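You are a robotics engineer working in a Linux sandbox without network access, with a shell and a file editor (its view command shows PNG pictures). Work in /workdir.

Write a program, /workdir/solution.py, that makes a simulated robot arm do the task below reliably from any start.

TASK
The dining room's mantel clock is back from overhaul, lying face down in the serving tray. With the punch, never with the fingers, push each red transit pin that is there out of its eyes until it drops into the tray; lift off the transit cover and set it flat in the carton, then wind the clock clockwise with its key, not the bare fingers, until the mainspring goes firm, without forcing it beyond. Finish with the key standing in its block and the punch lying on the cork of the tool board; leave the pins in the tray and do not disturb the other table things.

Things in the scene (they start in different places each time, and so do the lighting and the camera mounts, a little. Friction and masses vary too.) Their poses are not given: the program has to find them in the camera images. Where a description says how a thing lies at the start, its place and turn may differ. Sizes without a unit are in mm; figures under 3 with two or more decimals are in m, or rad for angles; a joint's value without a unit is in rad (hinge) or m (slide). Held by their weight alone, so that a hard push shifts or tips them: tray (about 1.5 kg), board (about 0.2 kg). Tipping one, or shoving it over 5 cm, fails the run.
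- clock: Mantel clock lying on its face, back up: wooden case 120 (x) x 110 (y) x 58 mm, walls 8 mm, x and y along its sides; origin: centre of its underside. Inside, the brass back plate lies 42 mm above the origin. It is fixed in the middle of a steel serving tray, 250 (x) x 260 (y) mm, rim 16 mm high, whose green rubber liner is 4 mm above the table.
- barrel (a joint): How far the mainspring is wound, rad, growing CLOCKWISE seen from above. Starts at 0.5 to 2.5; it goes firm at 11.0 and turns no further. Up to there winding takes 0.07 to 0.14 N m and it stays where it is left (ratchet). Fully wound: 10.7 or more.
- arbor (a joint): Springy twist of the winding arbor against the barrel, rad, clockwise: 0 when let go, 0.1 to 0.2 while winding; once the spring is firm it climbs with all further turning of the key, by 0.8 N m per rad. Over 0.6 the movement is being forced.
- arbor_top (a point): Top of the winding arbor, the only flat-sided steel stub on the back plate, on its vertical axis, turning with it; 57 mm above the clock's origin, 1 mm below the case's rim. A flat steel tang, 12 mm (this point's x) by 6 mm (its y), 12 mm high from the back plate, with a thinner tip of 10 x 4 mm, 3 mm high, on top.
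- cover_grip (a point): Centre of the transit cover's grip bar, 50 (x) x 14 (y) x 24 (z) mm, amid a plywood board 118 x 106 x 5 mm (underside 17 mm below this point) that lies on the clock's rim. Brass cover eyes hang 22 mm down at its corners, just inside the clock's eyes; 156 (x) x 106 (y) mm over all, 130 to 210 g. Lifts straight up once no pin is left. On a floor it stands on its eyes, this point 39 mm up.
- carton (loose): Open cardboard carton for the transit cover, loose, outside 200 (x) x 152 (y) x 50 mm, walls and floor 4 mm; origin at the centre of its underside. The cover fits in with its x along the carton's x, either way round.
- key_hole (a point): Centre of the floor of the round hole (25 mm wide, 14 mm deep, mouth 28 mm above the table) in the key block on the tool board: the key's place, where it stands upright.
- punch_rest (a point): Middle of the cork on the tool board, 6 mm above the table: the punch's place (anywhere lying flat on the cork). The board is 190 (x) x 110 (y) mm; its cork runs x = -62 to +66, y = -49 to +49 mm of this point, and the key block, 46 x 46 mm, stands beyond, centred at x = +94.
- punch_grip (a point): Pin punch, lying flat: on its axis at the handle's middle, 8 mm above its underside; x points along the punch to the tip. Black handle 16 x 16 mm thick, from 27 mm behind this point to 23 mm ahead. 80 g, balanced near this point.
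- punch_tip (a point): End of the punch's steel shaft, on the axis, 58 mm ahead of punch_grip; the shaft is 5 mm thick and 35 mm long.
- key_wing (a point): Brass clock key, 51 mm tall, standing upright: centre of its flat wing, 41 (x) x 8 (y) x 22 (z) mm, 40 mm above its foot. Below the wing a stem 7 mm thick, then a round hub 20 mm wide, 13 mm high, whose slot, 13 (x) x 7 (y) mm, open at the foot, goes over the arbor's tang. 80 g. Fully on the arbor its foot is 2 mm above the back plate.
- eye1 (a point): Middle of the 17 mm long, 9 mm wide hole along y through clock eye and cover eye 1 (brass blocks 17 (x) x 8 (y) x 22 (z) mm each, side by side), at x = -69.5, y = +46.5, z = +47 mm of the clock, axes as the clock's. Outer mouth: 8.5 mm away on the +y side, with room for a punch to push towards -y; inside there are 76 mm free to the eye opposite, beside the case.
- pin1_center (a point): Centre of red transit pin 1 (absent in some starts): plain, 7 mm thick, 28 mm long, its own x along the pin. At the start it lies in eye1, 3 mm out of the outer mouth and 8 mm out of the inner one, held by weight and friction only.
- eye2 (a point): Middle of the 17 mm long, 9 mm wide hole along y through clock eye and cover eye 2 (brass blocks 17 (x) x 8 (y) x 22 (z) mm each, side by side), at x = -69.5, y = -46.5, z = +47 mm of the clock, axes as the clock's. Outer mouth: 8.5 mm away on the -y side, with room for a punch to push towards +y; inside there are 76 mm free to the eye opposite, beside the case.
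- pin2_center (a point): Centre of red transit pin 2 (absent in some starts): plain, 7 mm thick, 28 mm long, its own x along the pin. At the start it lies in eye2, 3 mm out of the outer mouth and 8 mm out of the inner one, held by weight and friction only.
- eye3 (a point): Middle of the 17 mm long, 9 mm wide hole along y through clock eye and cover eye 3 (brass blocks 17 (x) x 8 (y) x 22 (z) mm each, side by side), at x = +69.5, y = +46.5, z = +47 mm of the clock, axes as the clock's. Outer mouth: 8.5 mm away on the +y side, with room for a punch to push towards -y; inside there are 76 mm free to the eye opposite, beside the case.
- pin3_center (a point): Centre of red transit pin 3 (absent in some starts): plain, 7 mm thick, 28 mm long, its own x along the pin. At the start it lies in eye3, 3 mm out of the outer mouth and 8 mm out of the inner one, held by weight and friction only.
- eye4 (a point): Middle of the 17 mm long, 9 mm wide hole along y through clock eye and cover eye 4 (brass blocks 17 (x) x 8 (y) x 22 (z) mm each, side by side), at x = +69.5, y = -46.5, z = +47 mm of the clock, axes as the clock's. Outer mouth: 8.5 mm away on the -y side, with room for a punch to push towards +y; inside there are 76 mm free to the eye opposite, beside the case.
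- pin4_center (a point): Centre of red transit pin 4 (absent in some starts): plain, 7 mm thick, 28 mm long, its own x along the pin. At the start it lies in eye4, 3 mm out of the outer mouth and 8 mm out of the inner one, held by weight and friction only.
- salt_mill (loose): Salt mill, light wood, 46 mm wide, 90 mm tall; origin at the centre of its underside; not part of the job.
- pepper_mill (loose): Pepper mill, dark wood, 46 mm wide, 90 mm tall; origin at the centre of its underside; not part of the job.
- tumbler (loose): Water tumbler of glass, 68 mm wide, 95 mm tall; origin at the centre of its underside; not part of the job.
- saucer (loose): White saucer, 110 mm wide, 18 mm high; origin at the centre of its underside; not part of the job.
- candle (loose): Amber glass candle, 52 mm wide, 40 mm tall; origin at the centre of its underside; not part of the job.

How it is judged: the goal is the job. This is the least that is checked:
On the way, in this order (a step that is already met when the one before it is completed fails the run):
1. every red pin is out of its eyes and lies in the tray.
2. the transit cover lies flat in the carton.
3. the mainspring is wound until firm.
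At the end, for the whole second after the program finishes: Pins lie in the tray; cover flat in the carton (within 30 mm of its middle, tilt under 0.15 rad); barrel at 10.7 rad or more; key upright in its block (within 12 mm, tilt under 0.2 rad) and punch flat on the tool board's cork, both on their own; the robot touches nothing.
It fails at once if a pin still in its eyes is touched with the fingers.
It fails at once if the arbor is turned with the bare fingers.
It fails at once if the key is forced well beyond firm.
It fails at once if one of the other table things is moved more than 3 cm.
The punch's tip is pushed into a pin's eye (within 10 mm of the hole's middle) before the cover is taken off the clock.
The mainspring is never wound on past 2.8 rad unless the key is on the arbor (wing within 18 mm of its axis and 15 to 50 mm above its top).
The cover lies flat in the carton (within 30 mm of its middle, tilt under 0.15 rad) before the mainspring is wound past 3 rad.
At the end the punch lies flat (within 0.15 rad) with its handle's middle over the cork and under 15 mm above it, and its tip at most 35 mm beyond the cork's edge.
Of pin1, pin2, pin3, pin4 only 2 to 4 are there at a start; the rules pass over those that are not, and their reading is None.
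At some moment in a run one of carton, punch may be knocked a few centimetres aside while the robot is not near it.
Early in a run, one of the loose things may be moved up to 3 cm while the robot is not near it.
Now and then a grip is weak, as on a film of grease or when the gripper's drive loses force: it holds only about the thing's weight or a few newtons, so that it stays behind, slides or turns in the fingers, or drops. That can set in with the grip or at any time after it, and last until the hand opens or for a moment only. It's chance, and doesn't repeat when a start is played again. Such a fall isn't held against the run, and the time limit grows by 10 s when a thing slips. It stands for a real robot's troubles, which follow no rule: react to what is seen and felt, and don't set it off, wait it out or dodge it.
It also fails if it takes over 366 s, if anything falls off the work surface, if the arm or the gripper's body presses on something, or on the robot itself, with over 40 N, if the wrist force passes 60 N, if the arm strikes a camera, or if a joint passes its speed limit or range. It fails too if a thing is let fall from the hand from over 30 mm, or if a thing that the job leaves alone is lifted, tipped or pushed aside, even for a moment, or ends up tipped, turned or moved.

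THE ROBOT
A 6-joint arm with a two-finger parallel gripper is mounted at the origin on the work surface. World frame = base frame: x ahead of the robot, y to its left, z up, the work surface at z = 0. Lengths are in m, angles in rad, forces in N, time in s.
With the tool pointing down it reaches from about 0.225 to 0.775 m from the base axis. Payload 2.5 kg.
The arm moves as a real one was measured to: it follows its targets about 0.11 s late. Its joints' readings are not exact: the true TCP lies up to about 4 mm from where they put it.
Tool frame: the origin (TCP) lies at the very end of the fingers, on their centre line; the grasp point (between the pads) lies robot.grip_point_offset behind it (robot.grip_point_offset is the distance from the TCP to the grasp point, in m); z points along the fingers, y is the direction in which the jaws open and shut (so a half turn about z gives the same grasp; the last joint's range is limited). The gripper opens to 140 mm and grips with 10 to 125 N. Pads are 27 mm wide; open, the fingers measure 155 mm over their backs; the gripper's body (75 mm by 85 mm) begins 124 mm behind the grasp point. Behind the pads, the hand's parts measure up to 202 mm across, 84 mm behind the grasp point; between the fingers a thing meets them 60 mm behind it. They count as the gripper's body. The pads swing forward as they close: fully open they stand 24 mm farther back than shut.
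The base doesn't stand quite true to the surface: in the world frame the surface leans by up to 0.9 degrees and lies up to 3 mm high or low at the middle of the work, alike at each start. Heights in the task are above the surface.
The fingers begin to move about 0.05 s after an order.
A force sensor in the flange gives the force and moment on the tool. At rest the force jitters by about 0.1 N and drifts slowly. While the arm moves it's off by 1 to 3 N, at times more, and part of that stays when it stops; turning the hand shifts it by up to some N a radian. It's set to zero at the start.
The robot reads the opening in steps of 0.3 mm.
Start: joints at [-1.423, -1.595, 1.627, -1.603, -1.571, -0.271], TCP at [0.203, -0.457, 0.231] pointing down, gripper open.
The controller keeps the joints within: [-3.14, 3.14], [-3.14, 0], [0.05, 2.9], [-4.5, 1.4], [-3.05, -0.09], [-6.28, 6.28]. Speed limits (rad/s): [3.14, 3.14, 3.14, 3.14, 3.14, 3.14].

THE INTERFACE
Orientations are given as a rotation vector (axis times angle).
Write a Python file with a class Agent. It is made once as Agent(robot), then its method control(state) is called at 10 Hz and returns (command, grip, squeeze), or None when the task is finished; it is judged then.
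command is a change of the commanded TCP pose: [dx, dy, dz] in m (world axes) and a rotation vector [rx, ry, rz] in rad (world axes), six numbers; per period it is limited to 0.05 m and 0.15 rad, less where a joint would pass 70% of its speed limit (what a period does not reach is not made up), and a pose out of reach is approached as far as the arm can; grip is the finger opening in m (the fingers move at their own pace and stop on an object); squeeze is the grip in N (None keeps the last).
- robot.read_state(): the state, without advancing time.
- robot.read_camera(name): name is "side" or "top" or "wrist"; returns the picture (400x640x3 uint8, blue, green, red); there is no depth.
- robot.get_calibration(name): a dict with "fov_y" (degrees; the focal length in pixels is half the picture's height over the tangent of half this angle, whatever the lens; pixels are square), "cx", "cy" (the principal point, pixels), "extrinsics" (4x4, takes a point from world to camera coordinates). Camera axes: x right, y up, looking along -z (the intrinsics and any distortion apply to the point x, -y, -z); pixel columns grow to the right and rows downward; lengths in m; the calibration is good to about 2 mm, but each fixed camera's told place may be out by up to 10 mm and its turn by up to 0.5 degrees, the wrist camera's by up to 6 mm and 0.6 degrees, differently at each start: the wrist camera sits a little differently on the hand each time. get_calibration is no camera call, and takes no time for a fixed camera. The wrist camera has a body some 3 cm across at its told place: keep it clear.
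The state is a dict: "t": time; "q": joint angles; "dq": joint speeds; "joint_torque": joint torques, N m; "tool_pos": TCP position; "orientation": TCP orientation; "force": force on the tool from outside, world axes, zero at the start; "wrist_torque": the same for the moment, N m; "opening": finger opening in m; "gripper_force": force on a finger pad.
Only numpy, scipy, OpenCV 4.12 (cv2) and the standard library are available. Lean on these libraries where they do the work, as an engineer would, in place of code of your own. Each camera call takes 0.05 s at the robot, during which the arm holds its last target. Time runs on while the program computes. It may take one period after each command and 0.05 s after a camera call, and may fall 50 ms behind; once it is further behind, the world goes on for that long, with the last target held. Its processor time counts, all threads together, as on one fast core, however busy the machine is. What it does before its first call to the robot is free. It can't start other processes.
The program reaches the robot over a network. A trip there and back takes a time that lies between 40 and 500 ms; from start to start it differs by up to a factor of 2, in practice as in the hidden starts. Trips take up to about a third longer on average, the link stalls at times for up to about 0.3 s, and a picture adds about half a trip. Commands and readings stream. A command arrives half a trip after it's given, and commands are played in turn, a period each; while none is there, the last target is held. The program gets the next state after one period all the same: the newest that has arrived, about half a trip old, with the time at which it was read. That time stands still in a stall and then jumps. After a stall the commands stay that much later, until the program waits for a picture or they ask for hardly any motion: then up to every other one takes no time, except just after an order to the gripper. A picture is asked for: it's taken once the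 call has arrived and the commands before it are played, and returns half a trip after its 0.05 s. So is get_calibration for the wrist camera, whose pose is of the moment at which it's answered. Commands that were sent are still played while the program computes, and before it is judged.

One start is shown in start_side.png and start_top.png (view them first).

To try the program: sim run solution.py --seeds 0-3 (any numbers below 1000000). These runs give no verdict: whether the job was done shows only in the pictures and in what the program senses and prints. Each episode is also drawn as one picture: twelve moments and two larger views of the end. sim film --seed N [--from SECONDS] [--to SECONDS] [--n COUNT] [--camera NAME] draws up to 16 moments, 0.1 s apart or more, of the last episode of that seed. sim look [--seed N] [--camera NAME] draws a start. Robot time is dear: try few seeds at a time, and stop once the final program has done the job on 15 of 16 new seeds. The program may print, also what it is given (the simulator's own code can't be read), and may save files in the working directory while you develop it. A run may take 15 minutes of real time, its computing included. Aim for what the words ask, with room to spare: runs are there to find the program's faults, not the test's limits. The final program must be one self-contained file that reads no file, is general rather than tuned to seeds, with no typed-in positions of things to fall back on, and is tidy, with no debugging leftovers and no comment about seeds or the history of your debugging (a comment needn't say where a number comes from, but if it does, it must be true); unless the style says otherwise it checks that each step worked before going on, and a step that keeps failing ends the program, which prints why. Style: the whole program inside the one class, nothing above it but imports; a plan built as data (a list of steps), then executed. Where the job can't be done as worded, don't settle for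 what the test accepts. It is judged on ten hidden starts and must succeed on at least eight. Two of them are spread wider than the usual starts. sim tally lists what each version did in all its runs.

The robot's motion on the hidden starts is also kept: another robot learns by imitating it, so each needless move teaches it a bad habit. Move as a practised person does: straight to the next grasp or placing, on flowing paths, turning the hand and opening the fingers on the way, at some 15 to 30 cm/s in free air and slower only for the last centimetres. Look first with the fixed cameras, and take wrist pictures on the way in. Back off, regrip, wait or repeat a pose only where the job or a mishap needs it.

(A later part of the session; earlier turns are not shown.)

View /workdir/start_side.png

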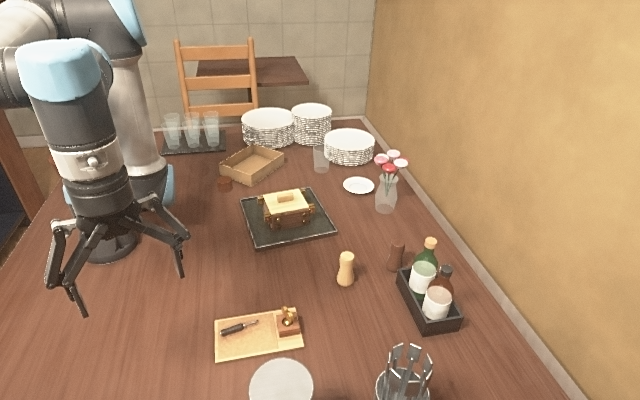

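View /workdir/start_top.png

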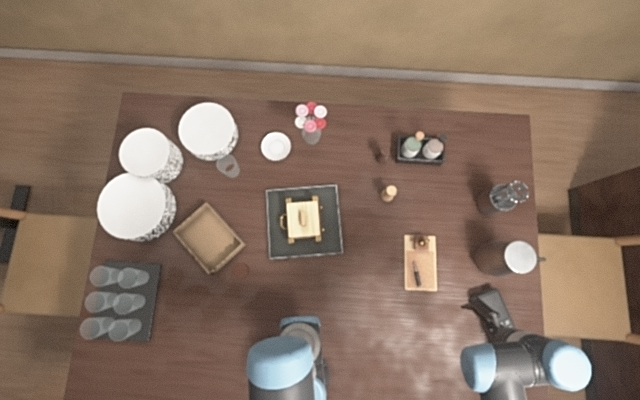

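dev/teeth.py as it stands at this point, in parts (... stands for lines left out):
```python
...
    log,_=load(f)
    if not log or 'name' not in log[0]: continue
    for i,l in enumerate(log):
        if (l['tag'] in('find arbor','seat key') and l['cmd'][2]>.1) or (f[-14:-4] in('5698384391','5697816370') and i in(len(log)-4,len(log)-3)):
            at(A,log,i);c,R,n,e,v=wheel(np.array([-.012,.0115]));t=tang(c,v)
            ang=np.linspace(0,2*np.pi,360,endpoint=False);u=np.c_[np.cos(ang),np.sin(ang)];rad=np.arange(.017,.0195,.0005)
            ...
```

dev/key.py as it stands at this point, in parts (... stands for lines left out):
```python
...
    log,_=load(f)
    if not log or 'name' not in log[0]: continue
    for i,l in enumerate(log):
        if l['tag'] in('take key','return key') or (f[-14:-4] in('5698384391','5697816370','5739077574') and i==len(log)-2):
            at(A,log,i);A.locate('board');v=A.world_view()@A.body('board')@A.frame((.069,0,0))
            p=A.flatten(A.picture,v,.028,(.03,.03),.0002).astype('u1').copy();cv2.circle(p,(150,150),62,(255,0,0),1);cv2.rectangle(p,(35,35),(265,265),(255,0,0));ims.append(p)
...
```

```bash
cd /workdir; cat > solution.py <<'E'
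import cv2
import numpy as np
from scipy.optimize import least_squares
from scipy.spatial.transform import Rotation


class Agent:
    """Unpins, uncovers and winds a mantel clock.

    The top camera finds the things roughly. Wrist pictures then refine one estimate, the belief, which
    holds the wrist camera's mounting error, the lean of the table and the things' poses. Each step of
    the plan is a generator of hand poses (x, y, z, yaw, pitch), one per control period. A step that
    goes wrong raises RuntimeError(reason, *earlier steps to do again) and is then tried again.
    """

    PERIOD = 0.1
    TRAVEL = 0.27                   # m/s in free air
    TURN = 1.4                      # rad/s
    CLEAR = 0.115                   # height at which things are carried over the table
    TRIES = 5
    WINDING_START = -4.6            # last joint's angle that leaves room to wind in one grip
    CORK, BLOCK = -0.026, 0.068     # x of their middles from the board's middle
    SLOTS = {"clock": slice(8, 12), "board": slice(12, 16), "carton": slice(16, 20)}

    # Per thing: opening read when it is gripped, squeeze, how far it hangs below the fingertips.
    GRIPS = {"punch": (0.0125, 60, 0.0), "cover": (0.0133, 14, 0.03), "key": (0.0072, 14, 0.03)}

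    # Patterns are lists of boxes (x, y, length, width, shade); the first one bounds the pattern.
    TOP_PATTERNS = {
        "clock": (0.045, [(0, 0, 0.29, 0.29, 0), (0, 0, 0.245, 0.255, -0.5), (0, 0, 0.125, 0.11, 1),
                          (0, 0.046, 0.156, 0.018, 1), (0, -0.046, 0.156, 0.018, 1)]),
        "board": (0.006, [(0, 0, 0.24, 0.17, 0), (0, 0, 0.19, 0.11, 1)]),
        "carton": (0.045, [(0, 0, 0.26, 0.21, 0), (0, 0, 0.2, 0.152, 1)]),
    }
    PUNCH_COLOUR = [(0.015, 0, 0.1, 0.032, 0), (-0.002, 0, 0.05, 0.016, -1), (0.04, 0, 0.036, 0.006, -0.8)]
    PUNCH_BRIGHTNESS = [(0.015, 0, 0.1, 0.032, 0), (-0.002, 0, 0.05, 0.016, -1), (0.04, 0, 0.036, 0.005, 1.2)]
    WING = [(0, 0, 0.04, 0.028, 0), (0, 0, 0.04, 0.009, 1)]

    def __init__(self, robot):
        cv2.setNumThreads(1)
        self.robot = robot
        self.plan = [
            ("survey", self.survey),
            ("take punch", self.take_punch),
            ("push pins", self.push_pins),
            ("lay punch", self.lay_punch),
            ("take cover", self.take_cover),
            ("stow cover", self.stow_cover),
            ("find arbor", self.find_arbor),
            ("take key", self.take_key),
            ("seat key", self.seat_key),
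            ("wind", self.wind),
            ("return key", self.return_key),
            ("withdraw", self.withdraw),
        ]
        self.done = set()
        self.script = None
        self.models = self.edge_models()
        self.belief = np.zeros(20)
        self.spread = np.diag(np.r_[[0.003] * 3, [0.005] * 3, [0.009] * 2, np.ones(12)] ** 2)
        self.grip, self.squeeze = 0.14, 40.0
        self.holding = None
        self.home = None            # hand pose at which the held thing was gripped
        self.lost = {}              # where each thing left the fingers
        self.way_out = None         # point the hand backs out to before it goes anywhere else
        self.pushed = []
        self.misses = 0
        self.key_on_arbor = False
        self.free_turn = None       # turn of the key that is sure to stay short of firm

    def control(self, state):
        self.state = state
        if self.script is None:
            self.target = np.r_[state["tool_pos"], self.actual_yaw(), 0.0]
            self.script = self.execute()
        goal = next(self.script, None)
        if goal is None:
            return None
        turn = self.hand_frame(goal)[:3, :3] @ self.hand_frame(self.target)[:3, :3].T
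        command = np.r_[goal[:3] - self.target[:3], Rotation.from_matrix(turn).as_rotvec()]
        self.target = np.array(goal)
        return command, self.grip, self.squeeze

    def execute(self):
        """Do the first step of the plan that is not done, until none is left or one keeps failing."""
        failures = {name: 0 for name, _ in self.plan}
        while len(self.done) < len(self.plan):
            name, action = next(step for step in self.plan if step[0] not in self.done)
            self.tag = name
            try:
                yield from action()
                self.done.add(name)
            except RuntimeError as trouble:
                reason, *again = trouble.args
                self.done -= set(again)
                failures[name] += 1
                print(f"{self.state['t']:.1f} s, {name}: {reason}")
                if failures[name] >= self.TRIES:
                    print(f"Giving up: '{name}' keeps failing.")
                    return
        print("The clock is wound and the tools are back in their places.")

    def debug(self, *values):
        pass

    # ------------------------------------------------------------------ first look

    def survey(self):
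        """Find the things with the top camera, and the wrist camera's true mount from the finger pads."""
        picture, view = self.overhead()
        for name, slot in self.SLOTS.items():
            score, x, y, yaw = self.spot(picture, view, name)
            if score < 0.55:
                raise RuntimeError(f"the {name} is not in the top picture")
            self.belief[slot] = x, y, 0.004 * (name == "clock"), yaw
            self.spread[slot, slot] = np.diag(np.square([0.02, 0.02, 0.005, 0.1]))
        self.clock_from_top = self.at("clock")
        self.survey_tools(picture, view)

        yield from self.photo(settle=0)
        calibration = self.robot.get_calibration("wrist")
        self.told_view = self.lens(calibration, self.picture) @ calibration["extrinsics"] @ self.hand
        belief, spread, share = self.fit(self.shade(2), self.models["pads"], self.hand_view,
                                         self.belief, self.spread, (12, 6, 3, 2))
        self.debug("pads", share)
        if share > 0.5:
            self.belief, self.spread = belief, spread

    def survey_tools(self, picture, view):
        """From the top picture: how the punch lies, which end of the board has the key, and how that stands."""
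        plane = self.flatten(picture, view @ self.body("board"), 0.014, (0.15, 0.11), 0.002)
        x, y = self.grid(plane, 0.002)
        yellow = plane[..., 1] - plane[..., 0]
        on_board = (abs(x) < 0.092) & (abs(y) < 0.052)
        yellow = np.where(on_board, np.minimum(yellow / np.median(yellow[on_board]), 1), 1)
        _, px, py, angle = self.match(yellow, 0.002, self.PUNCH_COLOUR, np.arange(0, 360, 8), floor=0.03)
        self.punch = np.r_[self.at("board", px, py, 0.006), self.yaw_of("board") + angle]

        along, across, _ = np.moveaxis(np.dstack([x - px, y - py, 0 * x]) @ self.frame(turn=(0, 0, angle))[:3, :3], 2, 0)
        beside_punch = (abs(across) > 0.014) | (abs(along - 0.015) > 0.05)
        ahead, behind = (np.std(plane[beside_punch & (abs(x - end) < 0.018) & (abs(y) < 0.025), 1])
                         for end in (self.BLOCK, -self.BLOCK))
        self.debug("ends", ahead, behind)
        if behind > ahead:
            self.belief[self.SLOTS["board"]][3] += np.pi

        plane = self.flatten(picture, view @ self.frame(self.at("board", self.BLOCK)), 0.057, (0.029, 0.029), 0.001)
        self.key_yaw = self.match(plane[..., 1] - plane[..., 0], 0.001, self.WING, np.arange(0, 180, 8), floor=1)[3]

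    # ------------------------------------------------------------------ pins

    def take_punch(self):
        """Pick the punch up from the board, with its tip towards the wrist camera."""
        yield from self.empty_hand()
        for _ in range(2):
            yield from self.pick_punch()
            if self.within("board", self.punch, 0.08, 0.048):
                return
            # Only flat on the board does it come to lie at a known height in the fingers.
            yield from self.lay_punch()
        raise RuntimeError("the punch does not stay on the board")

    def pick_punch(self):
        self.grip = 0.036
        if "punch" in self.lost:
            self.punch = yield from self.search("punch", self.find_punch)
        yaw = self.choose_yaw(self.punch[3], self.punch, 2 * np.pi, bias=0)
        yield from self.travel(self.punch[:3] - 0.03 * self.heading(yaw) + (0, 0, 0.09), yaw)
        yield from self.photo()
        if np.linalg.norm(self.punch[:3] - self.at("board")) < 0.15:
            self.locate("board", 0.03)
        found = self.find_punch(self.punch[:3], 0.09)
        if found is None:
            self.lost["punch"] = self.punch[:3]
            raise RuntimeError("the punch is not where it was seen")

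        self.punch, place = found, found[:3]
        yaw = self.choose_yaw(found[3], place, 2 * np.pi, bias=0)
        over = (place + (0, 0, 0.03 if abs(yaw - self.target[3]) < 0.4 else 0.085), yaw, 0.2)
        if self.within("board", place, 0.11, 0.07):
            yield from self.glide(over, (place + (0, 0, 0.02), yaw, 0.2), (place + (0, 0, 0.002), yaw, 0.08))
        else:
            yield from self.glide((place + (0, 0, 0.085), yaw, 0.2), (place + (0, 0, 0.03), yaw, 0.06))
            yield from self.grope(place[2] + 0.002)
        yield from self.grasp("punch")
        # The closing pads press the punch about a millimetre lower in the hand.
        slope = self.body("board")[2, :3] @ self.heading(yaw - self.yaw_of("board"))
        self.tip = np.array([0.058, 0.0, place[2] - self.target[2] + 0.0071 + 0.05 * slope])

    def push_pins(self):
        """Push the pins out, one side of the clock after the other, and check the eyes from above."""
        side = min((-1, 1), key=lambda s: (self.pushing_yaw(s) - self.target[3] + 0.5) % (2 * np.pi))
        pins = yield from self.inspect_eyes(self.choose_yaw(self.pushing_yaw(side), self.at("clock"), 2 * np.pi))
        if not pins and not self.pushed:
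            raise RuntimeError("no pin is to be seen")
        while pins:
            end, side = min(pins, key=lambda eye: (
                eye[1] != side, np.linalg.norm(self.at("clock", 0.07 * eye[0]) - self.target[:3])))
            yield from self.push_pin(end, side)
            pins.remove((end, side))
        if (yield from self.inspect_eyes(self.choose_yaw(self.yaw_of("clock"), self.at("board")))):
            raise RuntimeError("a pin is still in its eyes", "take punch")

    def pushing_yaw(self, side):
        return self.yaw_of("clock") - side * np.pi / 2

    def inspect_eyes(self, yaw):
        """Look down on the clock; the eyes (x sign, y sign) out of whose inner mouth a red pin sticks."""
        yield from self.travel(self.at("clock", 0, 0, 0.118) - 0.074 * self.heading(yaw), yaw)
        yield from self.photo()
        self.require("clock", 0.0 if self.pushed else 0.03)
        blue, green, red = cv2.split(cv2.GaussianBlur(self.picture.astype(np.float32), (0, 0), 1))
        redness = (red + blue - 2 * green) / (red + green + 10)
        view, pins = self.world_view() @ self.body("clock"), []
        for end, side in ((-1, -1), (1, -1), (-1, 1), (1, 1)):
            stub = [(end * x, side * y, 0.048) for x in (0.0685, 0.0705) for y in (0.032, 0.0335, 0.035)]
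            value = self.sample(redness, self.project(view, [stub])).max()
            self.debug("red", end, side, value)
            # Red that outlasts two pushes is a pin down in the tray, right below the eye.
            if value > 0.05 and self.pushed.count((end, side)) < 2:
                pins.append((end, side))
        return pins

    def push_pin(self, end, side):
        def tip_at(depth, speed):
            """The leg that brings the punch's tip `depth` inside the eye's outer mouth."""
            trim = (0, 0, 0.002, -0.002)[self.misses % 4]
            point = self.at("clock", end * 0.0695, side * (0.055 - depth), 0.047 + trim)
            aim = self.nearest(self.pushing_yaw(side), yaw, 2 * np.pi)
            return point - self.tip[0] * self.heading(aim) - (0, 0, self.tip[2]), aim, speed

        yaw = self.choose_yaw(self.pushing_yaw(side), self.at("clock"), 2 * np.pi)
        if self.way_out is not None and abs(yaw - self.target[3]) < 0.1:
            yield from self.glide((self.way_out, yaw, 0.1), tip_at(-0.022, 0.22), tip_at(-0.012, 0.1))
        else:
            yield from self.travel(tip_at(-0.012, 0)[0], yaw)
        self.way_out = tip_at(-0.028, 0)[0]
        yield from self.photo()
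        self.require("clock")
        blocked = self.feel(self.heading(yaw), 4.5)
        if (yield from self.glide(tip_at(-0.002, 0.035), tip_at(0.005, 0.015), tip_at(0.022, 0.04), stop=blocked)):
            self.misses += 1
            self.loosen("clock", 0.005, 0.0, 0.03)
            raise RuntimeError("the punch missed the hole", "take punch")
        self.pushed.append((end, side))

    def lay_punch(self):
        """Lay the punch on the middle of the cork."""
        yaw = self.choose_yaw(self.target[3], self.at("board"), 2 * np.pi, bias=0)
        place = self.at("board", self.CORK, 0, 0.006) - 0.012 * self.heading(yaw)
        self.home = None
        yield from self.travel(place + (0, 0, 0.004), yaw, creep=0.018)
        yield from self.release(0.036)
        self.punch = np.r_[place, yaw]

    # ------------------------------------------------------------------ cover

    def take_cover(self):
        yield from self.empty_hand()
        self.grip = 0.04
        if "cover" in self.lost:
            self.grip = 0.055
            *place, yaw = yield from self.search("cover", self.find_cover)
            yaw = self.choose_yaw(yaw, place, bias=0)
            yield from self.travel(np.add(place, (0, 0, 0.018)), yaw, creep=0.02)
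            yield from self.grope(place[2])
        else:
            yaw = self.choose_yaw(self.yaw_of("clock"), self.at("clock"))
            yield from self.travel(self.at("clock", 0, 0, 0.067), yaw, creep=0.025)
        self.weighed = self.feel((0, 0, 1), 6.5)
        yield from self.grasp("cover", meanwhile=self.spot_carton)

    def spot_carton(self):
        """The carton may have been knocked: find it anew, allowing for the top camera's error at the clock."""
        score, x, y, yaw = self.spot(*self.overhead(), "carton")
        self.debug("carton top", score, x, y, yaw)
        if score > 0.75:
            error = self.at("clock") - self.clock_from_top
            self.belief[self.SLOTS["carton"]] = x + error[0], y + error[1], error[2], yaw

    def stow_cover(self):
        def beside_cover(pixels):
            corners = self.project(self.hand_view(), [(0.062, 0.056, 0.003), (0.062, -0.056, 0.003)])
            (right, front), (left, _) = corners
            return self.in_sight(pixels) & ((pixels[:, 1] < front) | (pixels[:, 0] < left) | (pixels[:, 0] > right))

        def pinned():
            return self.home is not None and self.strayed() < 0.01 and self.weighed()

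        yaw = self.choose_yaw(self.yaw_of("carton"), self.at("carton"))
        if (yield from self.travel(self.at("carton", 0, 0, 0.108), yaw, stop=pinned)):
            self.pushed.clear()
            raise RuntimeError("the cover is still pinned", "take punch", "push pins", "lay punch", "take cover")
        self.home = None
        yield from self.photo()
        if not self.locate("carton", 0.021, beside_cover):
            yield from self.travel(self.at("carton", 0, 0, 0.16) - 0.15 * self.heading(yaw), yaw)
            yield from self.photo()
            self.require("carton", 0.075, beside_cover)
            raise RuntimeError("the carton has been moved")

        yaw = self.nearest(self.yaw_of("carton"), yaw)
        resisted = self.feel((0, 0, -1), 7)
        legs = [(self.at("carton", 0, 0, z), yaw, speed) for z, speed in ((0.095, 0.1), (0.052, 0.1), (0.0375, 0.05))]
        if (yield from self.glide(*legs, stop=resisted)) and self.state["tool_pos"][2] > self.at("carton")[2] + 0.065:
            raise RuntimeError("the cover met the carton's wall")
        yield from self.release(0.04)

    # ------------------------------------------------------------------ key

    def find_arbor(self):
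        """Find the arbor by the steel ratchet wheel around it, on the way to the key."""
        key_yaw = self.choose_yaw(self.key_yaw, self.at("board"), bias=1.1)
        yaw = self.target[3] + np.clip((key_yaw - self.target[3]) / 2, -2, 2)
        yield from self.travel(self.at("clock", 0, 0, 0.112 + self.hang()) - 0.074 * self.heading(yaw), yaw)
        yield from self.photo()
        plane = self.flatten(self.brassiness(), self.world_view() @ self.body("clock"), 0.044, (0.056, 0.052), 0.001)
        wheel = [(0, 0, 0.042, 0.042, 0), (0, 0, 0.034, 0.018, -1), (0, 0, 0.018, 0.034, -1), (0, 0, 0.027, 0.027, -1)]
        score, x, y, _ = self.match(plane, 0.001, wheel, [0], floor=0.02)
        self.debug("wheel", score, x, y)
        if score < 0.5:
            raise RuntimeError("the ratchet wheel is not to be seen")
        self.arbor = self.centre_arbor(self.at("clock", x, y, 0.057))
        self.arbor_yaw = self.tang_yaw()
        if self.free_turn is None:
            # The tang turns with the barrel, so its angle in the case tells how far that starts wound.
            wound = (self.yaw_of("clock") - self.arbor_yaw) % np.pi
            self.debug("wound", wound)
            self.free_turn = 10.8 - (wound if 0.4 < wound < 2.5 else 2.5)

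    def take_key(self):
        yield from self.empty_hand()
        self.grip = 0.03
        if self.key_on_arbor:
            self.lost.pop("key", None)
            yield from self.glide((np.r_[self.on_arbor[:2], self.target[2]], self.on_arbor[3], 0.2),
                                  (self.on_arbor[:3], self.on_arbor[3], 0.08))
        else:
            yaw = self.choose_yaw(self.key_yaw, self.at("board"), bias=1.1)
            yield from self.travel(self.at("board", self.BLOCK, 0, 0.1) - 0.062 * self.heading(yaw), yaw)
            yield from self.photo()
            self.require("board")
            place, self.key_yaw = self.find_key()
            self.lost.pop("key", None)
            yaw = self.nearest(self.key_yaw, yaw)
            yield from self.glide((place + (0, 0, 0.064), yaw, 0.2), (place + (0, 0, 0.03), yaw, 0.09))
            self.foot = np.array([0.0, 0.0, -0.0315])
        yield from self.grasp("key")

    def key_at(self, point, yaw, speed=0.0):
        """The leg that brings the key's foot to `point`."""
        return point - self.frame(turn=(0, 0, yaw))[:3, :3] @ self.foot, yaw, speed

    def seat_key(self):
        def down(depth, speed=0.0):
            return self.key_at(self.arbor - (0, 0, depth), yaw, speed)

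        yaw = self.arbor_yaw + np.pi * np.floor((self.last_joint(self.arbor, self.arbor_yaw) + 6.05) / np.pi)
        yield from self.travel(down(-0.014)[0] - 0.03 * self.heading(yaw), yaw, creep=0.012)
        self.home = None
        yield from self.photo()
        self.arbor = self.centre_arbor(self.arbor)
        if abs(self.wing_shift()) > 0.002:
            raise RuntimeError("the key has slid in the fingers", "take key")

        resisted = self.feel((0, 0, -1), 6)
        legs = [down(-0.006, 0.09), down(0.002, 0.022), down(0.006, 0.008), down(0.0105, 0.022)]
        if (yield from self.glide(*legs, stop=resisted)):
            self.debug("resisted", (down(0)[0] - self.state["tool_pos"]) * 1e3)
            if not (yield from self.wiggle(down(0.007)[0], yaw)):
                raise RuntimeError("the key does not go onto the arbor", "find arbor", "take key")
            yaw = self.target[3]
            yield from self.glide(down(0.0105, 0.022))
        self.key_on_arbor, self.on_arbor = True, self.target

    def wiggle(self, goal, yaw):
        """Press the key down lightly while circling and twisting it, until it sinks to `goal`."""
        for tick in range(80):
            self.watch_grip()
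            actual = self.state["tool_pos"]
            if actual[2] < goal[2] + 0.0012:
                shift = np.r_[actual[:2] - goal[:2], 0]
                self.debug("wiggled", tick, shift * 1e3, self.actual_yaw() - yaw)
                yaw = self.actual_yaw()
                self.foot = self.foot - shift @ self.frame(turn=(0, 0, yaw))[:3, :3]
                yield np.r_[actual[:2], goal[2], yaw, 0]
                return True
            circle = min(0.00006 * tick, 0.003) * self.heading(0.6 * tick)
            twist = min(0.004 * tick, 0.18) * np.sin(0.37 * tick)
            yield np.r_[goal[:2] + circle[:2], max(goal[2], actual[2] - 0.0012), yaw + twist, 0]
        return False

    def wind(self):
        """Turn briskly as far as is safe, then slowly until the torque climbs; let the arbor untwist."""
        start, rate, history = self.target[3], 0.0, []
        while True:
            turned, torque = start - self.actual_yaw(), self.state["wrist_torque"][2]
            history.append((turned, torque))
            before = [value for angle, value in history if angle > 0.45 and 0.2 < turned - angle < 0.7]
            firm = np.mean([value for _, value in history[-2:]]) > (np.median(before) + 0.08 if before else history[0][1] + 0.27)
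            weak = self.state["gripper_force"] < 7 or self.state["opening"] > 0.011
            if (firm and not weak) or weak or self.last_joint(self.arbor, self.target[3]) > 6.1 or self.free_turn < -3:
                break
            rate = min(rate + 0.35, self.TURN, np.sqrt(0.3 ** 2 + 4 * max(self.free_turn - 0.05, 0)))
            if self.free_turn < 0 and self.actual_yaw() - self.target[3] > 0.25:
                rate = 0.0
            self.free_turn -= rate * self.PERIOD
            yaw = self.target[3] - rate * self.PERIOD
            yield np.r_[self.key_at(self.arbor - (0, 0, 0.0105), yaw)[0], yaw, 0]

        self.debug("stop", firm, weak, turned, self.free_turn, torque)
        askew = max(self.state["opening"] - 0.008, 0) / 0.027
        yaw = self.actual_yaw() + (0.33 if firm else 0.18) + askew
        yield from self.glide(self.key_at(self.arbor - (0, 0, 0.0105), yaw, 0.1), wary=False)
        self.home = self.on_arbor = self.target
        if weak:
            raise RuntimeError("the grip on the key is weak", "take key")
        if self.free_turn < -3:
            self.key_on_arbor, self.free_turn = False, 0.0
            raise RuntimeError("the key turns without winding", "find arbor", "take key", "seat key")
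        if not firm:
            yield from self.release(0.06)
            self.foot = self.foot * (-1, -1, 1)
            yield from self.glide((self.target[:3], yaw + np.pi, 0.1))
            self.on_arbor = self.target
            raise RuntimeError("the wrist is at the end of its turn", "take key")

    def return_key(self):
        def down(height, speed=0.0):
            return self.key_at(self.at("board", self.BLOCK, 0, height), yaw, speed)

        yaw = self.choose_yaw(self.target[3], self.at("board"), 2 * np.pi, bias=0)
        yaw = self.target[3] + np.clip(self.last_joint(self.at("board"), self.target[3]) - np.clip(
            self.last_joint(self.at("board"), self.target[3]), -5.7, 5.7), -1, 1)
        yield from self.travel(down(0.048)[0] - 0.024 * self.heading(yaw), yaw, creep=0.012)
        self.home, self.key_on_arbor, self.key_yaw = None, False, yaw
        yield from self.photo()
        self.require("board")
        resisted = self.feel((0, 0, -1), 6)
        legs = [down(0.036, 0.09), down(0.028, 0.03), down(0.023, 0.012), down(0.0152, 0.03)]
        if (yield from self.glide(*legs, stop=resisted)):
            self.debug("resisted", (down(0)[0] - self.state["tool_pos"]) * 1e3)
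            if not (yield from self.wiggle(down(0.021)[0], yaw)):
                raise RuntimeError("the key does not go into its hole")
        yield from self.release(0.03)

    def withdraw(self):
        """Lift the hand clear and check that key and punch are in their places."""
        yaw = self.target[3]
        yield from self.travel(self.at("board", 0.03, 0, 0.13) - 0.074 * self.heading(yaw), yaw)
        yield from self.photo()
        self.require("board")
        self.find_key()
        found = self.find_punch(self.at("board", self.CORK, 0, 0.006), 0.09)
        if found is not None:
            self.punch, tip = found, found[:3] + 0.058 * self.heading(found[3])
            if self.within("board", found, 0.058, 0.043, self.CORK) and self.within("board", tip, 0.085, 0.075, self.CORK):
                return
        raise RuntimeError("the punch is off the cork", "take punch", "lay punch")

    # ------------------------------------------------------------------ finding the tools

    def search(self, thing, finder):
        """Look for a thing around the place where it left the fingers."""
        around = np.r_[self.lost[thing][:2], 0.0]
        for turn in (0.0, 2.1, 2.1):
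            yaw = self.choose_yaw(self.target[3] + turn, around, 2 * np.pi, bias=0)
            yield from self.travel(around - 0.09 * self.heading(yaw) + (0, 0, 0.18), yaw)
            yield from self.photo()
            found = finder(around, 0.15)
            if found is not None:
                del self.lost[thing]
                return found
        raise RuntimeError(f"the {thing} is nowhere to be seen")

    def floor_at(self, place):
        """Height of whatever a small thing would lie on at `place`."""
        if "take cover" not in self.done and self.within("clock", place, 0.059, 0.053):
            name, height = "clock", 0.063
        elif self.within("clock", place, 0.125, 0.13):
            name, height = "clock", 0.0
        else:
            name, height = "board", 0.006 * self.within("board", place, 0.095, 0.055)
        x, y, _ = self.apply(np.linalg.inv(self.body(name)), place[:3])
        return self.at(name, x, y, height)[2]

    def unobstructed(self, image):
        """The image with the fingers painted over in its usual shade."""
        pixels = np.indices(image.shape)[::-1].reshape(2, -1).T
        return np.where(self.in_sight(pixels).reshape(image.shape), image, np.median(image[:200:4, ::4]))

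    def find_punch(self, around, reach):
        """(x, y, height of its underside, yaw) of the punch's grip, or None."""
        blue, green, red = cv2.split(self.picture.astype(np.float32))
        looks = [(self.unobstructed(red - blue), self.PUNCH_COLOUR, 4)]
        heights = [self.floor_at(around)]
        if not self.within("board", around, 0.095, 0.055) or "punch" in self.lost:
            looks.append((self.unobstructed(green), self.PUNCH_BRIGHTNESS, 8))
            heights = [0.003, 0.067] if self.within("clock", around, 0.2, 0.2) else [0.003]

        def seek(look, place, cell, span, angles):
            image, pattern, floor = look
            plane = self.flatten(image, self.world_view() @ self.frame(place), 0.01, (span, span), cell)
            score, x, y, angle = self.match(plane, cell, pattern, angles, floor)
            return score, place + (x, y, 0), angle, look

        _, place, angle, look = max((seek(look, np.r_[around[:2], height], 0.0025, reach + 0.04, np.arange(0, 360, 8))
                                     for look in looks for height in heights), key=lambda found: found[0])
        place[2] = self.floor_at(place)
        score, place, angle, _ = seek(look, place, 0.0007, 0.074, np.degrees(angle) + np.arange(-6, 7, 1.5))
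        self.debug("punch", score, place, angle)
        return np.r_[place[:2], self.floor_at(place), angle] if score > 0.6 else None

    def find_cover(self, around, reach):
        """(x, y, z, yaw) for the fingertips to grip the cover's bar, wherever it has come to lie, or None."""
        pattern = [(0, 0, 0.17, 0.13, 0), (0, 0, 0.118, 0.106, 1), (0, 0.042, 0.156, 0.008, 1), (0, -0.042, 0.156, 0.008, 1)]
        image, view, rough = self.unobstructed(self.picture[..., 1].astype(np.float32)), self.world_view(), []
        for height in (0.03, 0.05, 0.07, 0.09):
            plane = self.flatten(image, view @ self.frame(around), height, (reach + 0.08, reach + 0.08), 0.004)
            score, x, y, angle = self.match(plane, 0.004, pattern, np.arange(0, 180, 6), floor=8)
            rough.append((score, around[0] + x, around[1] + y, height, angle))
        score, *start = max(rough)

        def lying(pose):
            return self.frame(pose[:3], (*pose[4:], 0)) @ self.frame((0, 0, -0.063), (0, 0, pose[3]))

        pose, _, share = self.fit(self.shade(), self.models["cover"], lambda pose: view @ lying(pose), np.r_[start, 0, 0],
                                  np.diag(np.square([0.01, 0.01, 0.02, 0.1, 0.2, 0.2])), (9, 6, 3, 2), self.in_sight)
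        self.debug("cover", score, share, pose)
        return np.r_[self.apply(lying(pose), (0, 0, 0.068)), pose[3]] if share > 0.5 else None

    def find_key(self):
        """Foot and yaw of the key standing in its block, told from the wood by its hue."""
        blue, green, red = cv2.split(self.picture.astype(np.float32))
        hue = np.clip((green - blue) / (abs(red - blue) + 10), 0.4, 0.65)
        view = self.world_view() @ self.body("board") @ self.frame((self.BLOCK, 0, 0))
        plane = self.flatten(hue, view, 0.059, (0.028, 0.028), 0.0005)
        plane[np.hypot(*self.grid(plane, 0.0005)) > 0.024] = 0.4
        pattern = [(0, 0, 0.048, 0.026, 0), (0, 0, 0.042, 0.009, 1)]
        score, x, y, angle = self.match(plane, 0.0005, pattern, np.arange(0, 180, 3), floor=0.02)
        self.debug("key", score, x * 1e3, y * 1e3, np.degrees(angle))
        if score < 0.55:
            raise RuntimeError("the key is not standing in its block")
        # Unless it clearly stands to one side, the hole's middle is the better estimate.
        x, y = np.clip((x, y), -0.0025, 0.0025) * (np.hypot(x, y) > 0.0015)
        return self.at("board", self.BLOCK + x, y, 0.014), self.yaw_of("board") + angle

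    def wing_shift(self):
        """How far ahead of its usual place the held key's wing ends, seen against the ratchet wheel."""
        plane = self.flatten(self.picture[..., 0], self.hand_view(), -0.0085, (0.032, 0.002), 0.0002)
        rise = np.gradient(cv2.GaussianBlur(plane, (0, 0), 2).mean(axis=1))
        x = self.grid(plane, 0.0002)[0, :, 0]
        end = x[np.argmax(rise * (x > 0.016))]
        self.debug("wing", end * 1e3)
        return end - 0.0217

    def brassiness(self):
        blue, green, _ = cv2.split(self.picture.astype(np.float32))
        return cv2.GaussianBlur((green - blue) / (green + 20), (0, 0), 0.7)

    def around_wheel(self, top, radii, count):
        """Directions, and pixels at `radii` along each, in the plane of the wheel below an arbor's top."""
        angles = np.linspace(0, 2 * np.pi, count, endpoint=False)
        spokes = np.c_[np.cos(angles), np.sin(angles), np.zeros(count)]
        return spokes, self.project(self.world_view(), top - (0, 0, 0.0135) + spokes[:, None] * radii[:, None])

    def centre_arbor(self, top):
        """The arbor's top, centred on the circle where the grey wheel meets the brass plate."""
        image, radii = self.brassiness(), np.arange(0.0135, 0.023, 0.00025)
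        for _ in range(2):
            spokes, pixels = self.around_wheel(top, radii, 72)
            profile = self.sample(image, pixels)
            steel, brass = profile[:, :5].mean(axis=1, keepdims=True), profile[:, -5:].mean(axis=1, keepdims=True)
            contrast = np.maximum(brass - steel, 1e-3)
            rim = radii[0] + 0.00025 * np.clip((brass - profile) / contrast, 0, 1).sum(axis=1)
            used = self.in_sight(pixels[:, -1] + (0, 14)) & (contrast[:, 0] > 0.6 * np.median(contrast))
            circle = least_squares(lambda c: spokes[used, :2] @ c[:2] + c[2] - 1000 * rim[used], (0, 0, 18),
                                   loss="cauchy", f_scale=0.3)
            top = top + np.r_[circle.x[:2] / 1000, 0]
        self.debug("arbor", self.apply(np.linalg.inv(self.body("clock")), top) * 1e3, circle.x[2], np.median(abs(circle.fun)))
        if np.median(abs(circle.fun)) > 0.5 or abs(circle.x[2] - 18) > 1.5:
            raise RuntimeError("the ratchet wheel's rim is not clear", "find arbor")
        return top

    def tang_yaw(self):
        """The tang's direction: roughly from the long edges of its bright top, finely from the wheel's 20 teeth."""
        grey = cv2.cvtColor(self.picture, cv2.COLOR_BGR2GRAY)
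        plane = self.flatten(grey, self.world_view() @ self.frame(self.arbor), 0.0, (0.007, 0.007), 0.0002)
        slope = np.array(np.gradient(cv2.GaussianBlur(np.log(plane + 10), (0, 0), 1.5)))
        steepness = np.hypot(*slope)
        slope /= steepness + np.percentile(steepness, 60)
        x, y = self.grid(plane, 0.0002)

        def edges(angle):
            along, across = x * np.cos(angle) + y * np.sin(angle), y * np.cos(angle) - x * np.sin(angle)
            rise = (slope[1] * np.cos(angle) - slope[0] * np.sin(angle)) * (abs(along) < 0.004)
            return max(np.sum(rise * (np.exp(-((across - offset + 0.0019) / 0.001) ** 2)
                                      - np.exp(-((across - offset - 0.0019) / 0.001) ** 2)))
                       for offset in (-0.0007, 0.0, 0.0007))

        rough = max(np.radians(np.arange(0, 180, 2)), key=edges)
        _, pixels = self.around_wheel(self.arbor, np.arange(0.017, 0.0195, 0.0005), 360)
        teeth = np.fft.rfft(self.sample(self.picture[..., 0].astype(np.float32), pixels).mean(axis=1))[20]
        fine = self.nearest(-np.angle(teeth) / 20, rough, np.pi / 10)
        self.debug("tang", np.degrees([rough, fine]))
        return fine if abs(fine - rough) < 0.11 else rough

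    # ------------------------------------------------------------------ hand

    def grasp(self, thing, meanwhile=None):
        width, squeeze, _ = self.GRIPS[thing]
        yield self.target
        self.grip, self.squeeze = 0.0, squeeze
        yield self.target
        if meanwhile:
            meanwhile()
        for _ in range(20):
            yield self.target
            if self.state["gripper_force"] > 0.7 * squeeze or self.state["opening"] < 0.002:
                break
        if not -0.003 < self.state["opening"] - width < 0.008 or self.state["gripper_force"] < 0.7 * squeeze:
            self.lost[thing] = self.target[:3]
            yield from self.release(0.045)
            raise RuntimeError(f"no firm grip on the {thing}")
        self.holding, self.home = thing, self.target

    def release(self, opening):
        yield self.target
        self.holding, self.grip = None, opening
        yield from self.hold(3)

    def empty_hand(self):
        """Put down whatever is held: where it was gripped if the hand is still there, else in its place."""
        thing = self.holding
        if thing and self.home is not None and self.strayed() < 0.03:
            home, self.home = self.home, None
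            yield from self.glide((np.r_[home[:2], self.state["tool_pos"][2]], home[3], 0.2),
                                  (home[:3] + (0, 0, 0.001), home[3], 0.06), wary=False)
            if self.state["opening"] < 0.003 or self.target[2] > home[2] + 0.01:
                self.lost[thing] = home[:3]
            yield from self.release(0.04)
        elif thing:
            yield from {"punch": self.lay_punch, "cover": self.stow_cover, "key": self.return_key}[thing]()

    def strayed(self):
        return np.linalg.norm(self.state["tool_pos"][:2] - self.home[:2])

    def hang(self):
        return self.GRIPS[self.holding][2] if self.holding else 0.0

    def watch_grip(self):
        """Raise if the held thing is gone, or if the grip weakens while it can still be set down again."""
        thing = self.holding
        if not thing:
            return
        width, squeeze, _ = self.GRIPS[thing]
        at_home = self.home is not None and self.strayed() < 0.01
        if self.state["opening"] < width - 0.004:
            self.holding = None
            self.key_on_arbor &= at_home
            self.lost[thing] = self.state["tool_pos"]
            raise RuntimeError(f"the {thing} slipped out of the fingers", f"take {thing}")
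        if self.state["gripper_force"] < 0.6 * squeeze and at_home:
            raise RuntimeError(f"the grip on the {thing} is weak", f"take {thing}")

    def feel(self, direction, limit):
        """A test for whether something has come to resist a motion along `direction`."""
        rest = self.state["force"]
        return lambda: (rest - self.state["force"]) @ direction > limit

    # ------------------------------------------------------------------ motion

    def hold(self, periods):
        for _ in range(periods):
            yield self.target

    def glide(self, *legs, stop=None, wary=True):
        """Flow through legs (place, yaw, speed[, pitch]), corners rounded; True if `stop` cut the motion short."""
        knots, times = [self.target], [0.0]
        for place, yaw, speed, *pitch in legs:
            knots.append(np.r_[place, yaw, pitch or 0.0])
            step = knots[-1] - knots[-2]
            times.append(times[-1] + max(np.linalg.norm(step[:3]) / speed, np.linalg.norm(step[3:]) / self.TURN, 1e-3))
        window = np.array([1, 2, 2, 2, 1]) / 8
        ticks = np.arange(-3, np.ceil(times[-1] / self.PERIOD) + 5) * self.PERIOD
        path = [np.convolve(np.interp(ticks, times, axis), window, "valid") for axis in np.transpose(knots)]
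        for pose in np.transpose(path):
            if wary:
                self.watch_grip()
            if stop and stop():
                return True
            yield pose
        return False

    def travel(self, place, yaw, creep=0.0, stop=None):
        """Rise clear of the table things, cross while turning, and come down to `place`, the last `creep` slowly."""
        start, old_yaw, legs = self.target[:3], self.target[3], []
        height = self.CLEAR + self.hang()
        if self.way_out is not None:
            start, self.way_out = self.way_out, None
            legs.append((start, old_yaw, 0.1))
        if self.hang() and start[2] < height - 0.04:
            legs.append((start + (0, 0, 0.022), old_yaw, 0.06))
        if start[2] < height - 0.02:
            legs.append((np.r_[start[:2], height], old_yaw, self.TRAVEL))
        if place[2] < height - 0.025:
            legs.append((np.r_[place[:2], height], yaw, self.TRAVEL))
        if creep:
            legs.append((place + (0, 0, creep), yaw, self.TRAVEL))
        legs.append((place, yaw, 0.07 if creep else self.TRAVEL))
        return (yield from self.glide(*legs, stop=stop))

    def grope(self, height):
        """Go down to `height` over uncertain ground, never far ahead of the arm, and stop at a touch."""
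        touched = self.feel((0, 0, -1), 5)
        while self.target[2] > height + 1e-6:
            actual = self.state["tool_pos"][2]
            if touched():
                yield np.r_[self.target[:2], actual + 0.002, self.target[3:]]
                return
            lower = min(self.target[2], max(self.target[2] - 0.001, actual - 0.0045, height))
            yield np.r_[self.target[:2], lower, self.target[3:]]

    def actual_yaw(self):
        x_axis = Rotation.from_rotvec(self.state["orientation"]).as_matrix()[:, 0]
        return self.nearest(np.arctan2(x_axis[1], x_axis[0]), self.state["q"][0] - self.state["q"][5], 2 * np.pi)

    @staticmethod
    def last_joint(place, yaw):
        """The last joint's angle for a hand pointing down at `place`; the wrist stands 133 mm to the side."""
        return np.arctan2(place[1], place[0]) - np.arcsin(0.133 / np.hypot(*place[:2])) - yaw

    def choose_yaw(self, angle, place, period=np.pi, bias=0.3):
        """The nearest equivalent yaw within the wrist's range, leaning to where the winding will start."""
        options = self.nearest(angle, self.target[3], period) + period * np.arange(-2, 3)
        joint = self.last_joint(place, options)
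        cost = abs(options - self.target[3]) + bias * abs(joint - self.WINDING_START) + 100 * (abs(joint) > 5.6)
        return options[cost.argmin()]

    # ------------------------------------------------------------------ geometry

    @staticmethod
    def frame(place=(0, 0, 0), turn=(0, 0, 0)):
        matrix = np.eye(4)
        matrix[:3, :3] = cv2.Rodrigues(np.array(turn, float))[0]
        matrix[:3, 3] = place
        return matrix

    @staticmethod
    def apply(frame, points):
        return np.asarray(points, float) @ frame[:3, :3].T + frame[:3, 3]

    @staticmethod
    def heading(yaw):
        return np.array([np.cos(yaw), np.sin(yaw), 0.0])

    @staticmethod
    def nearest(angle, near, period=np.pi):
        """The angle, give or take whole periods, that lies closest to `near`."""
        return angle + period * np.round((near - angle) / period)

    def hand_frame(self, pose):
        """Tool frame of a hand pose; pitch 0 points straight down."""
        return self.frame(pose[:3], (0, 0, pose[3])) @ self.frame(turn=(0, pose[4], 0)) @ np.diag([1.0, -1, -1, 1])

    def body(self, name, belief=None):
        belief = self.belief if belief is None else belief
        pose = belief[self.SLOTS[name]]
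        return self.frame(pose[:3], (belief[6], belief[7], 0)) @ self.frame(turn=(0, 0, pose[3]))

    def at(self, name, x=0.0, y=0.0, z=0.0):
        return self.apply(self.body(name), (x, y, z))

    def yaw_of(self, name):
        return self.belief[self.SLOTS[name]][3]

    def within(self, name, place, half_x, half_y, middle_x=0.0):
        x, y, _ = self.apply(np.linalg.inv(self.body(name)), place[:3])
        return abs(x - middle_x) < half_x and abs(y) < half_y

    # ------------------------------------------------------------------ cameras

    @staticmethod
    def lens(calibration, picture):
        """3x4 matrix from camera coordinates to homogeneous pixels."""
        focal = picture.shape[0] / 2 / np.tan(np.radians(calibration["fov_y"]) / 2)
        return np.array([[focal, 0, -calibration["cx"], 0], [0, -focal, -calibration["cy"], 0], [0, 0, -1.0, 0]])

    @staticmethod
    def project(view, points):
        pixels = np.asarray(points, float) @ view[:, :3].T + view[:, 3]
        return pixels[..., :2] / pixels[..., 2:]

    @staticmethod
    def sample(image, pixels):
        return cv2.remap(image, pixels.astype(np.float32), None, cv2.INTER_LINEAR, borderMode=cv2.BORDER_REPLICATE)

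    def overhead(self):
        picture = self.robot.read_camera("top")
        calibration = self.robot.get_calibration("top")
        return picture, self.lens(calibration, picture) @ calibration["extrinsics"]

    def photo(self, settle=1):
        """Take a wrist picture with the arm at rest."""
        for _ in range(3):
            yield from self.hold(settle)
            self.picture = self.robot.read_camera("wrist")
            self.state = self.robot.read_state()
            if np.linalg.norm(self.state["tool_pos"] - self.target[:3]) < 0.001:
                break
            settle = 2
        else:
            self.target = np.r_[self.state["tool_pos"], self.actual_yaw(), self.target[4]]
        self.hand = self.frame(self.state["tool_pos"], self.state["orientation"])
        self.watch_grip()

    def hand_view(self, belief=None):
        belief = self.belief if belief is None else belief
        return self.told_view @ self.frame(turn=belief[3:6]) @ self.frame(belief[:3])

    def world_view(self):
        return self.hand_view() @ np.linalg.inv(self.hand)

    def in_sight(self, pixels):
        """Which wrist pixels lie in the picture and clear of the fingers."""
        u, v = (pixels - self.project(self.hand_view(), (0.0135, 0, 0))).T
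        clear = (v < -5) | (abs(u) > 25 + 800 * self.state["opening"] + 1.7 * v)
        height, width, _ = self.picture.shape
        return clear & (abs(pixels[:, 0] - width / 2) < width / 2 - 5) & (abs(pixels[:, 1] - height / 2) < height / 2 - 5)

    def shade(self, channel=None):
        """The wrist picture's brightness in roughly linear light, smoothed."""
        grey = cv2.cvtColor(self.picture, cv2.COLOR_BGR2GRAY) if channel is None else self.picture[..., channel]
        return cv2.GaussianBlur(cv2.LUT(grey, (np.linspace(0, 1, 256) ** 1.8).astype(np.float32)), (0, 0), 0.7)

    # ------------------------------------------------------------------ pattern matching

    @staticmethod
    def flatten(image, view, height, half, cell):
        """The plane z = height of a view's frame, seen square-on: rows along x, columns along y."""
        count = np.round(np.divide(half, cell)).astype(int)
        grid = np.array([[0, cell, -count[0] * cell], [cell, 0, -count[1] * cell], [0, 0, height], [0, 0, 1]])
        size = (2 * count[1] + 1, 2 * count[0] + 1)
        return cv2.warpPerspective(image.astype(np.float32), view @ grid, size,
                                   flags=cv2.INTER_LINEAR | cv2.WARP_INVERSE_MAP, borderMode=cv2.BORDER_REPLICATE)

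    @staticmethod
    def grid(plane, cell):
        """x and y of each pixel of a flattened picture."""
        return (np.indices(plane.shape[:2]) - np.reshape(plane.shape[:2], (2, 1, 1)) // 2) * cell

    def match(self, plane, cell, boxes, degrees, floor):
        """Best (correlation, x, y, angle) of a pattern in a flattened picture; contrast below `floor` counts little."""
        middle, _, length, width, _ = boxes[0]
        pattern = np.zeros(2 * np.round(np.array([length, width]) / 2 / cell).astype(int) + 1, np.float32)
        x, y = self.grid(pattern, cell)
        for at_x, at_y, length, width, shade in boxes[1:]:
            inside = np.minimum(length / 2 - abs(x + middle - at_x), width / 2 - abs(y - at_y))
            pattern += np.clip(inside / cell + 0.5, 0, 1) * (shade - pattern)

        size, found = max(plane.shape), []
        chequer = floor * (np.indices((size, size)).sum(axis=0) % 2 * 2 - 1).astype(np.float32)
        for angle in np.radians(degrees):
            spin = np.array([[np.cos(angle), np.sin(angle)], [-np.sin(angle), np.cos(angle)]])
            warp = np.c_[spin, np.array(plane.shape[::-1]) // 2 - spin @ (size // 2, size // 2)]
            turned = cv2.warpAffine(plane.astype(np.float32), warp, (size, size), flags=cv2.INTER_LINEAR | cv2.WARP_INVERSE_MAP,
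                                    borderValue=float(plane.mean()))
            _, score, _, corner = cv2.minMaxLoc(cv2.matchTemplate(turned + chequer, pattern, cv2.TM_CCOEFF_NORMED))
            centre = (np.array(corner[::-1]) + np.array(pattern.shape) // 2 - size // 2) * cell
            found.append((score, *(centre - (middle, 0)) @ spin, angle))
        return np.array(max(found))

    def spot(self, picture, view, name):
        """(correlation, x, y, yaw) of a thing in the top picture, within the arm's reach."""
        height, boxes = self.TOP_PATTERNS[name]
        yellow = picture[..., 1].astype(np.float32) - picture[..., 0]
        place, angle, usual = np.array([0.5, 0.0]), 0.0, None
        close = boxes[0][2] / 2 + 0.05
        for cell, span, turns in ((0.008, (0.4, 0.66), np.arange(-90, 90, 10)), (0.003, (close, close), np.arange(-8, 9, 2))):
            plane = self.flatten(yellow, view @ self.frame((*place, 0)), height, span, cell)
            usual = usual or max(np.median(plane), 3.0)
            plane = np.clip(plane / usual - 1, -1, 1.2)
            score, *shift, angle = self.match(plane, cell, boxes, np.degrees(angle) + turns, floor=0.1)
            place = place + shift
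        return score, *place, angle

    # ------------------------------------------------------------------ edge fitting

    @staticmethod
    def edge_models():
        """Points (m) and directions along outlines (given in mm), each with its brighter side on the left."""
        def mirrored(lines, signs):
            return [(np.multiply(a, (sx, sy, 1)), np.multiply(b, (sx, sy, 1)))[::sx * sy]
                    for a, b in lines for sx, sy in signs]

        def sampled(lines, pitch):
            points, directions = [], []
            for a, b in np.array(lines, float):
                length = np.linalg.norm(b - a)
                count = max(2, int(length / pitch))
                points += [a + (b - a) * (i + 0.5) / count for i in range(count)]
                directions += [(b - a) / length] * count
            return np.array(points) / 1000, np.array(directions)

        halves, quarters = [(1, 1), (1, -1)], [(1, 1), (1, -1), (-1, 1), (-1, -1)]
        open_pad = [((12.7, 76.8, -26), (12.7, 77.1, -64)), ((12.7, 72, -24), (12.7, 75.6, -24)),
                    ((-11.3, 70.8, -24), (10.5, 70.8, -24)), ((-13, 70.7, -51), (-13, 70.8, -26))]
        cover = [((59, 0, 63), (59, 26, 63)), ((57, 53, 63), (0, 53, 63)), ((63, 38, 63), (76, 38, 63)),
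                 ((78, 39.5, 63), (78, 44.5, 63))]
        clock_eye = [((76, 55, 58), (63, 55, 58))]
        board = [((95, 26, 6), (95, 53, 6)), ((93, 55, 6), (0, 55, 6))]
        carton = [((100, 0, 50), (100, 72, 50)), ((96, 76, 50), (0, 76, 50))]
        return {"pads": sampled(mirrored(open_pad, halves), 2.5),
                "cover": sampled(mirrored(cover, quarters), 3),
                "clock": sampled(mirrored(cover + clock_eye, quarters), 3),
                "board": sampled(mirrored(board, quarters), 4),
                "carton": sampled(mirrored(carton, quarters), 5)}

    def outline(self, model, view):
        """A model's pixels and their normals, pointing to the darker side."""
        pixels = self.project(view, model[0])
        along = self.project(view, model[0] + 0.001 * model[1]) - pixels
        return pixels, along[:, ::-1] * (-1, 1) / np.linalg.norm(along, axis=1, keepdims=True)

    def fit(self, image, model, view_of, mean, spread, reaches, visible=None):
        """Draw a model onto the picture's edges from a Gaussian prior: (mean, covariance, share of points on an edge)."""
        root = np.linalg.cholesky(spread)
        shift = np.zeros(len(mean))
        for reach in reaches:
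            pixels, normals = self.outline(model, view_of(mean + root @ shift))
            steps = np.arange(-reach - 1, reach + 1.1, 0.5)
            profile = self.sample(image, pixels[:, None] + steps[:, None] * normals[:, None])
            drop = profile[:, :-2] - profile[:, 2:]
            peak = drop[:, 1:-1].argmax(axis=1) + 1
            before, top, after = (drop[np.arange(len(peak)), peak + i] for i in (-1, 0, 1))
            offset = steps[peak + 1] + 0.5 * np.clip((before - after) / (2 * (before - 2 * top + after) - 1e-9), -1, 1)
            seen = visible(pixels) if visible else np.ones(len(pixels), bool)
            used = seen & (top > 0.004 + 0.05 * profile.mean(axis=1))
            points, edges, across = model[0][used], (pixels + offset[:, None] * normals)[used], normals[used]
            scale = max(reach / 4, 0.5)

            def misfit(trial):
                return np.sum((edges - self.project(view_of(mean + root @ trial), points)) * across, axis=1)

            def residuals(trial):
                error = misfit(trial) / scale
                return np.r_[scale * np.sign(error) * np.sqrt(np.log1p(error ** 2)), trial]

            result = least_squares(residuals, shift, method="lm", ftol=1e-3, xtol=1e-3, x_scale=1.0)
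            shift = result.x
        share = np.sum(abs(misfit(shift)) < 1.0) / max(seen.sum(), 20)
        return mean + root @ shift, root @ np.linalg.inv(result.jac.T @ result.jac) @ root.T, share

    def sweep(self, image, name, visible, reach):
        """Shift and turn a thing's estimate, by up to `reach`, to where its outline best meets the picture's edges."""
        image = cv2.GaussianBlur(np.sqrt(image), (0, 0), 1.5)
        slope_u, slope_v = (cv2.Sobel(image, -1, 1 - axis, axis) for axis in (0, 1))
        view = self.world_view() @ self.body(name)
        points, directions = (part[::3] for part in self.models[name])
        steps = np.arange(-reach, reach + 1e-6, 0.003)
        shifts = np.stack(np.meshgrid(steps, steps, [0.0]), axis=-1).reshape(-1, 1, 3)
        found = []
        for turn in np.arange(-5 * reach, 5 * reach + 1e-6, 0.04):
            spin = self.frame(turn=(0, 0, turn))
            normals = self.outline((points, directions), view @ spin)[1]
            pixels = self.project(view, self.apply(spin, points) + shifts)
            drop = -(self.sample(slope_u, pixels) * normals[:, 0] + self.sample(slope_v, pixels) * normals[:, 1])
            score = np.sum(np.clip(drop, 0, 0.25) * visible(pixels.reshape(-1, 2)).reshape(drop.shape), axis=1)
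            found.append((score.max(), *shifts[score.argmax(), 0], turn))
        _, *shift, turn = max(found)
        self.belief[self.SLOTS[name]] = *self.at(name, *shift), self.yaw_of(name) + turn

    def loosen(self, name, place, height, turn):
        slot = self.SLOTS[name]
        self.spread[slot, slot] += np.diag(np.square([place, place, height, turn]))

    def locate(self, name, reach=0.0, visible=None):
        """Update the belief from a thing's outline in the wrist picture; False if it is not clearly seen."""
        image, visible, before = self.shade(), visible or self.in_sight, self.belief.copy()
        if reach:
            self.sweep(image, name, visible, reach)
            self.loosen(name, 0.005, 0.001, 0.04)
        self.loosen(name, 0.0003, 0.0002, 0.001)
        from_world = np.linalg.inv(self.hand)
        belief, spread, share = self.fit(
            image, self.models[name], lambda trial: self.hand_view(trial) @ from_world @ self.body(name, trial),
            self.belief, self.spread, (6, 3, 2) if reach else (3, 2), visible)
        self.debug(name, share, belief[self.SLOTS[name]] * 1e3)
        if share > 0.7 and np.diag(spread)[self.SLOTS[name]][:2].max() < 0.003 ** 2:
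            self.belief, self.spread = belief, spread
            return True
        self.belief = before
        return not reach and self.locate(name, 0.03, visible)

    def require(self, name, reach=0.0, visible=None):
        if not self.locate(name, reach, visible):
            raise RuntimeError(f"the {name} is not where it was seen")
E
cd dev; cat > t2.py <<'E'
from off import *
import time
for f in sorted(glob.glob('../data/p0*')):
    A=agent();A.debug=lambda *a:print(np.round(a[1:],1),end=' ')
    d=pickle.load(open(f,'rb'));pic=d['top'];v=A.lens(d['top_cal'],pic)@d['top_cal']['extrinsics'];t=time.process_time()
    for n,s in A.SLOTS.items():
        r=A.spot(pic,v,n);A.belief[s]=r[1],r[2],0,r[3];print(np.round(r,2),end=' ')
    A.survey_tools(pic,v);print(np.degrees([A.punch[3]-A.yaw_of('board'),A.key_yaw-A.yaw_of('board')]).round(),round(time.process_time()-t,2))
for f in sorted(glob.glob('../data/r_6*')):
    log,_=load(f);A=agent();A.debug=lambda *a:print('  ',*a)
    for i,l in enumerate(log):
        at(A,log,i) if l['name']=='wrist' else 0
        t=time.process_time()
        if l['tag']=='take punch': A.locate('board',.03);A.find_punch(l['extra']['punch'][:3],.09)
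        elif l['tag']=='take key': A.locate('board');A.find_key()
        elif l['tag']=='withdraw': A.locate('board');A.find_key();A.find_punch(A.at('board',A.CORK,0,.006),.09)
        elif l['tag']=='find arbor': A.arbor=A.centre_arbor(A.at('clock',-.012,.012,.057));A.tang_yaw()
        else: continue
        print(l['tag'],round(time.process_time()-t,2))
E
python3 t2.py
```

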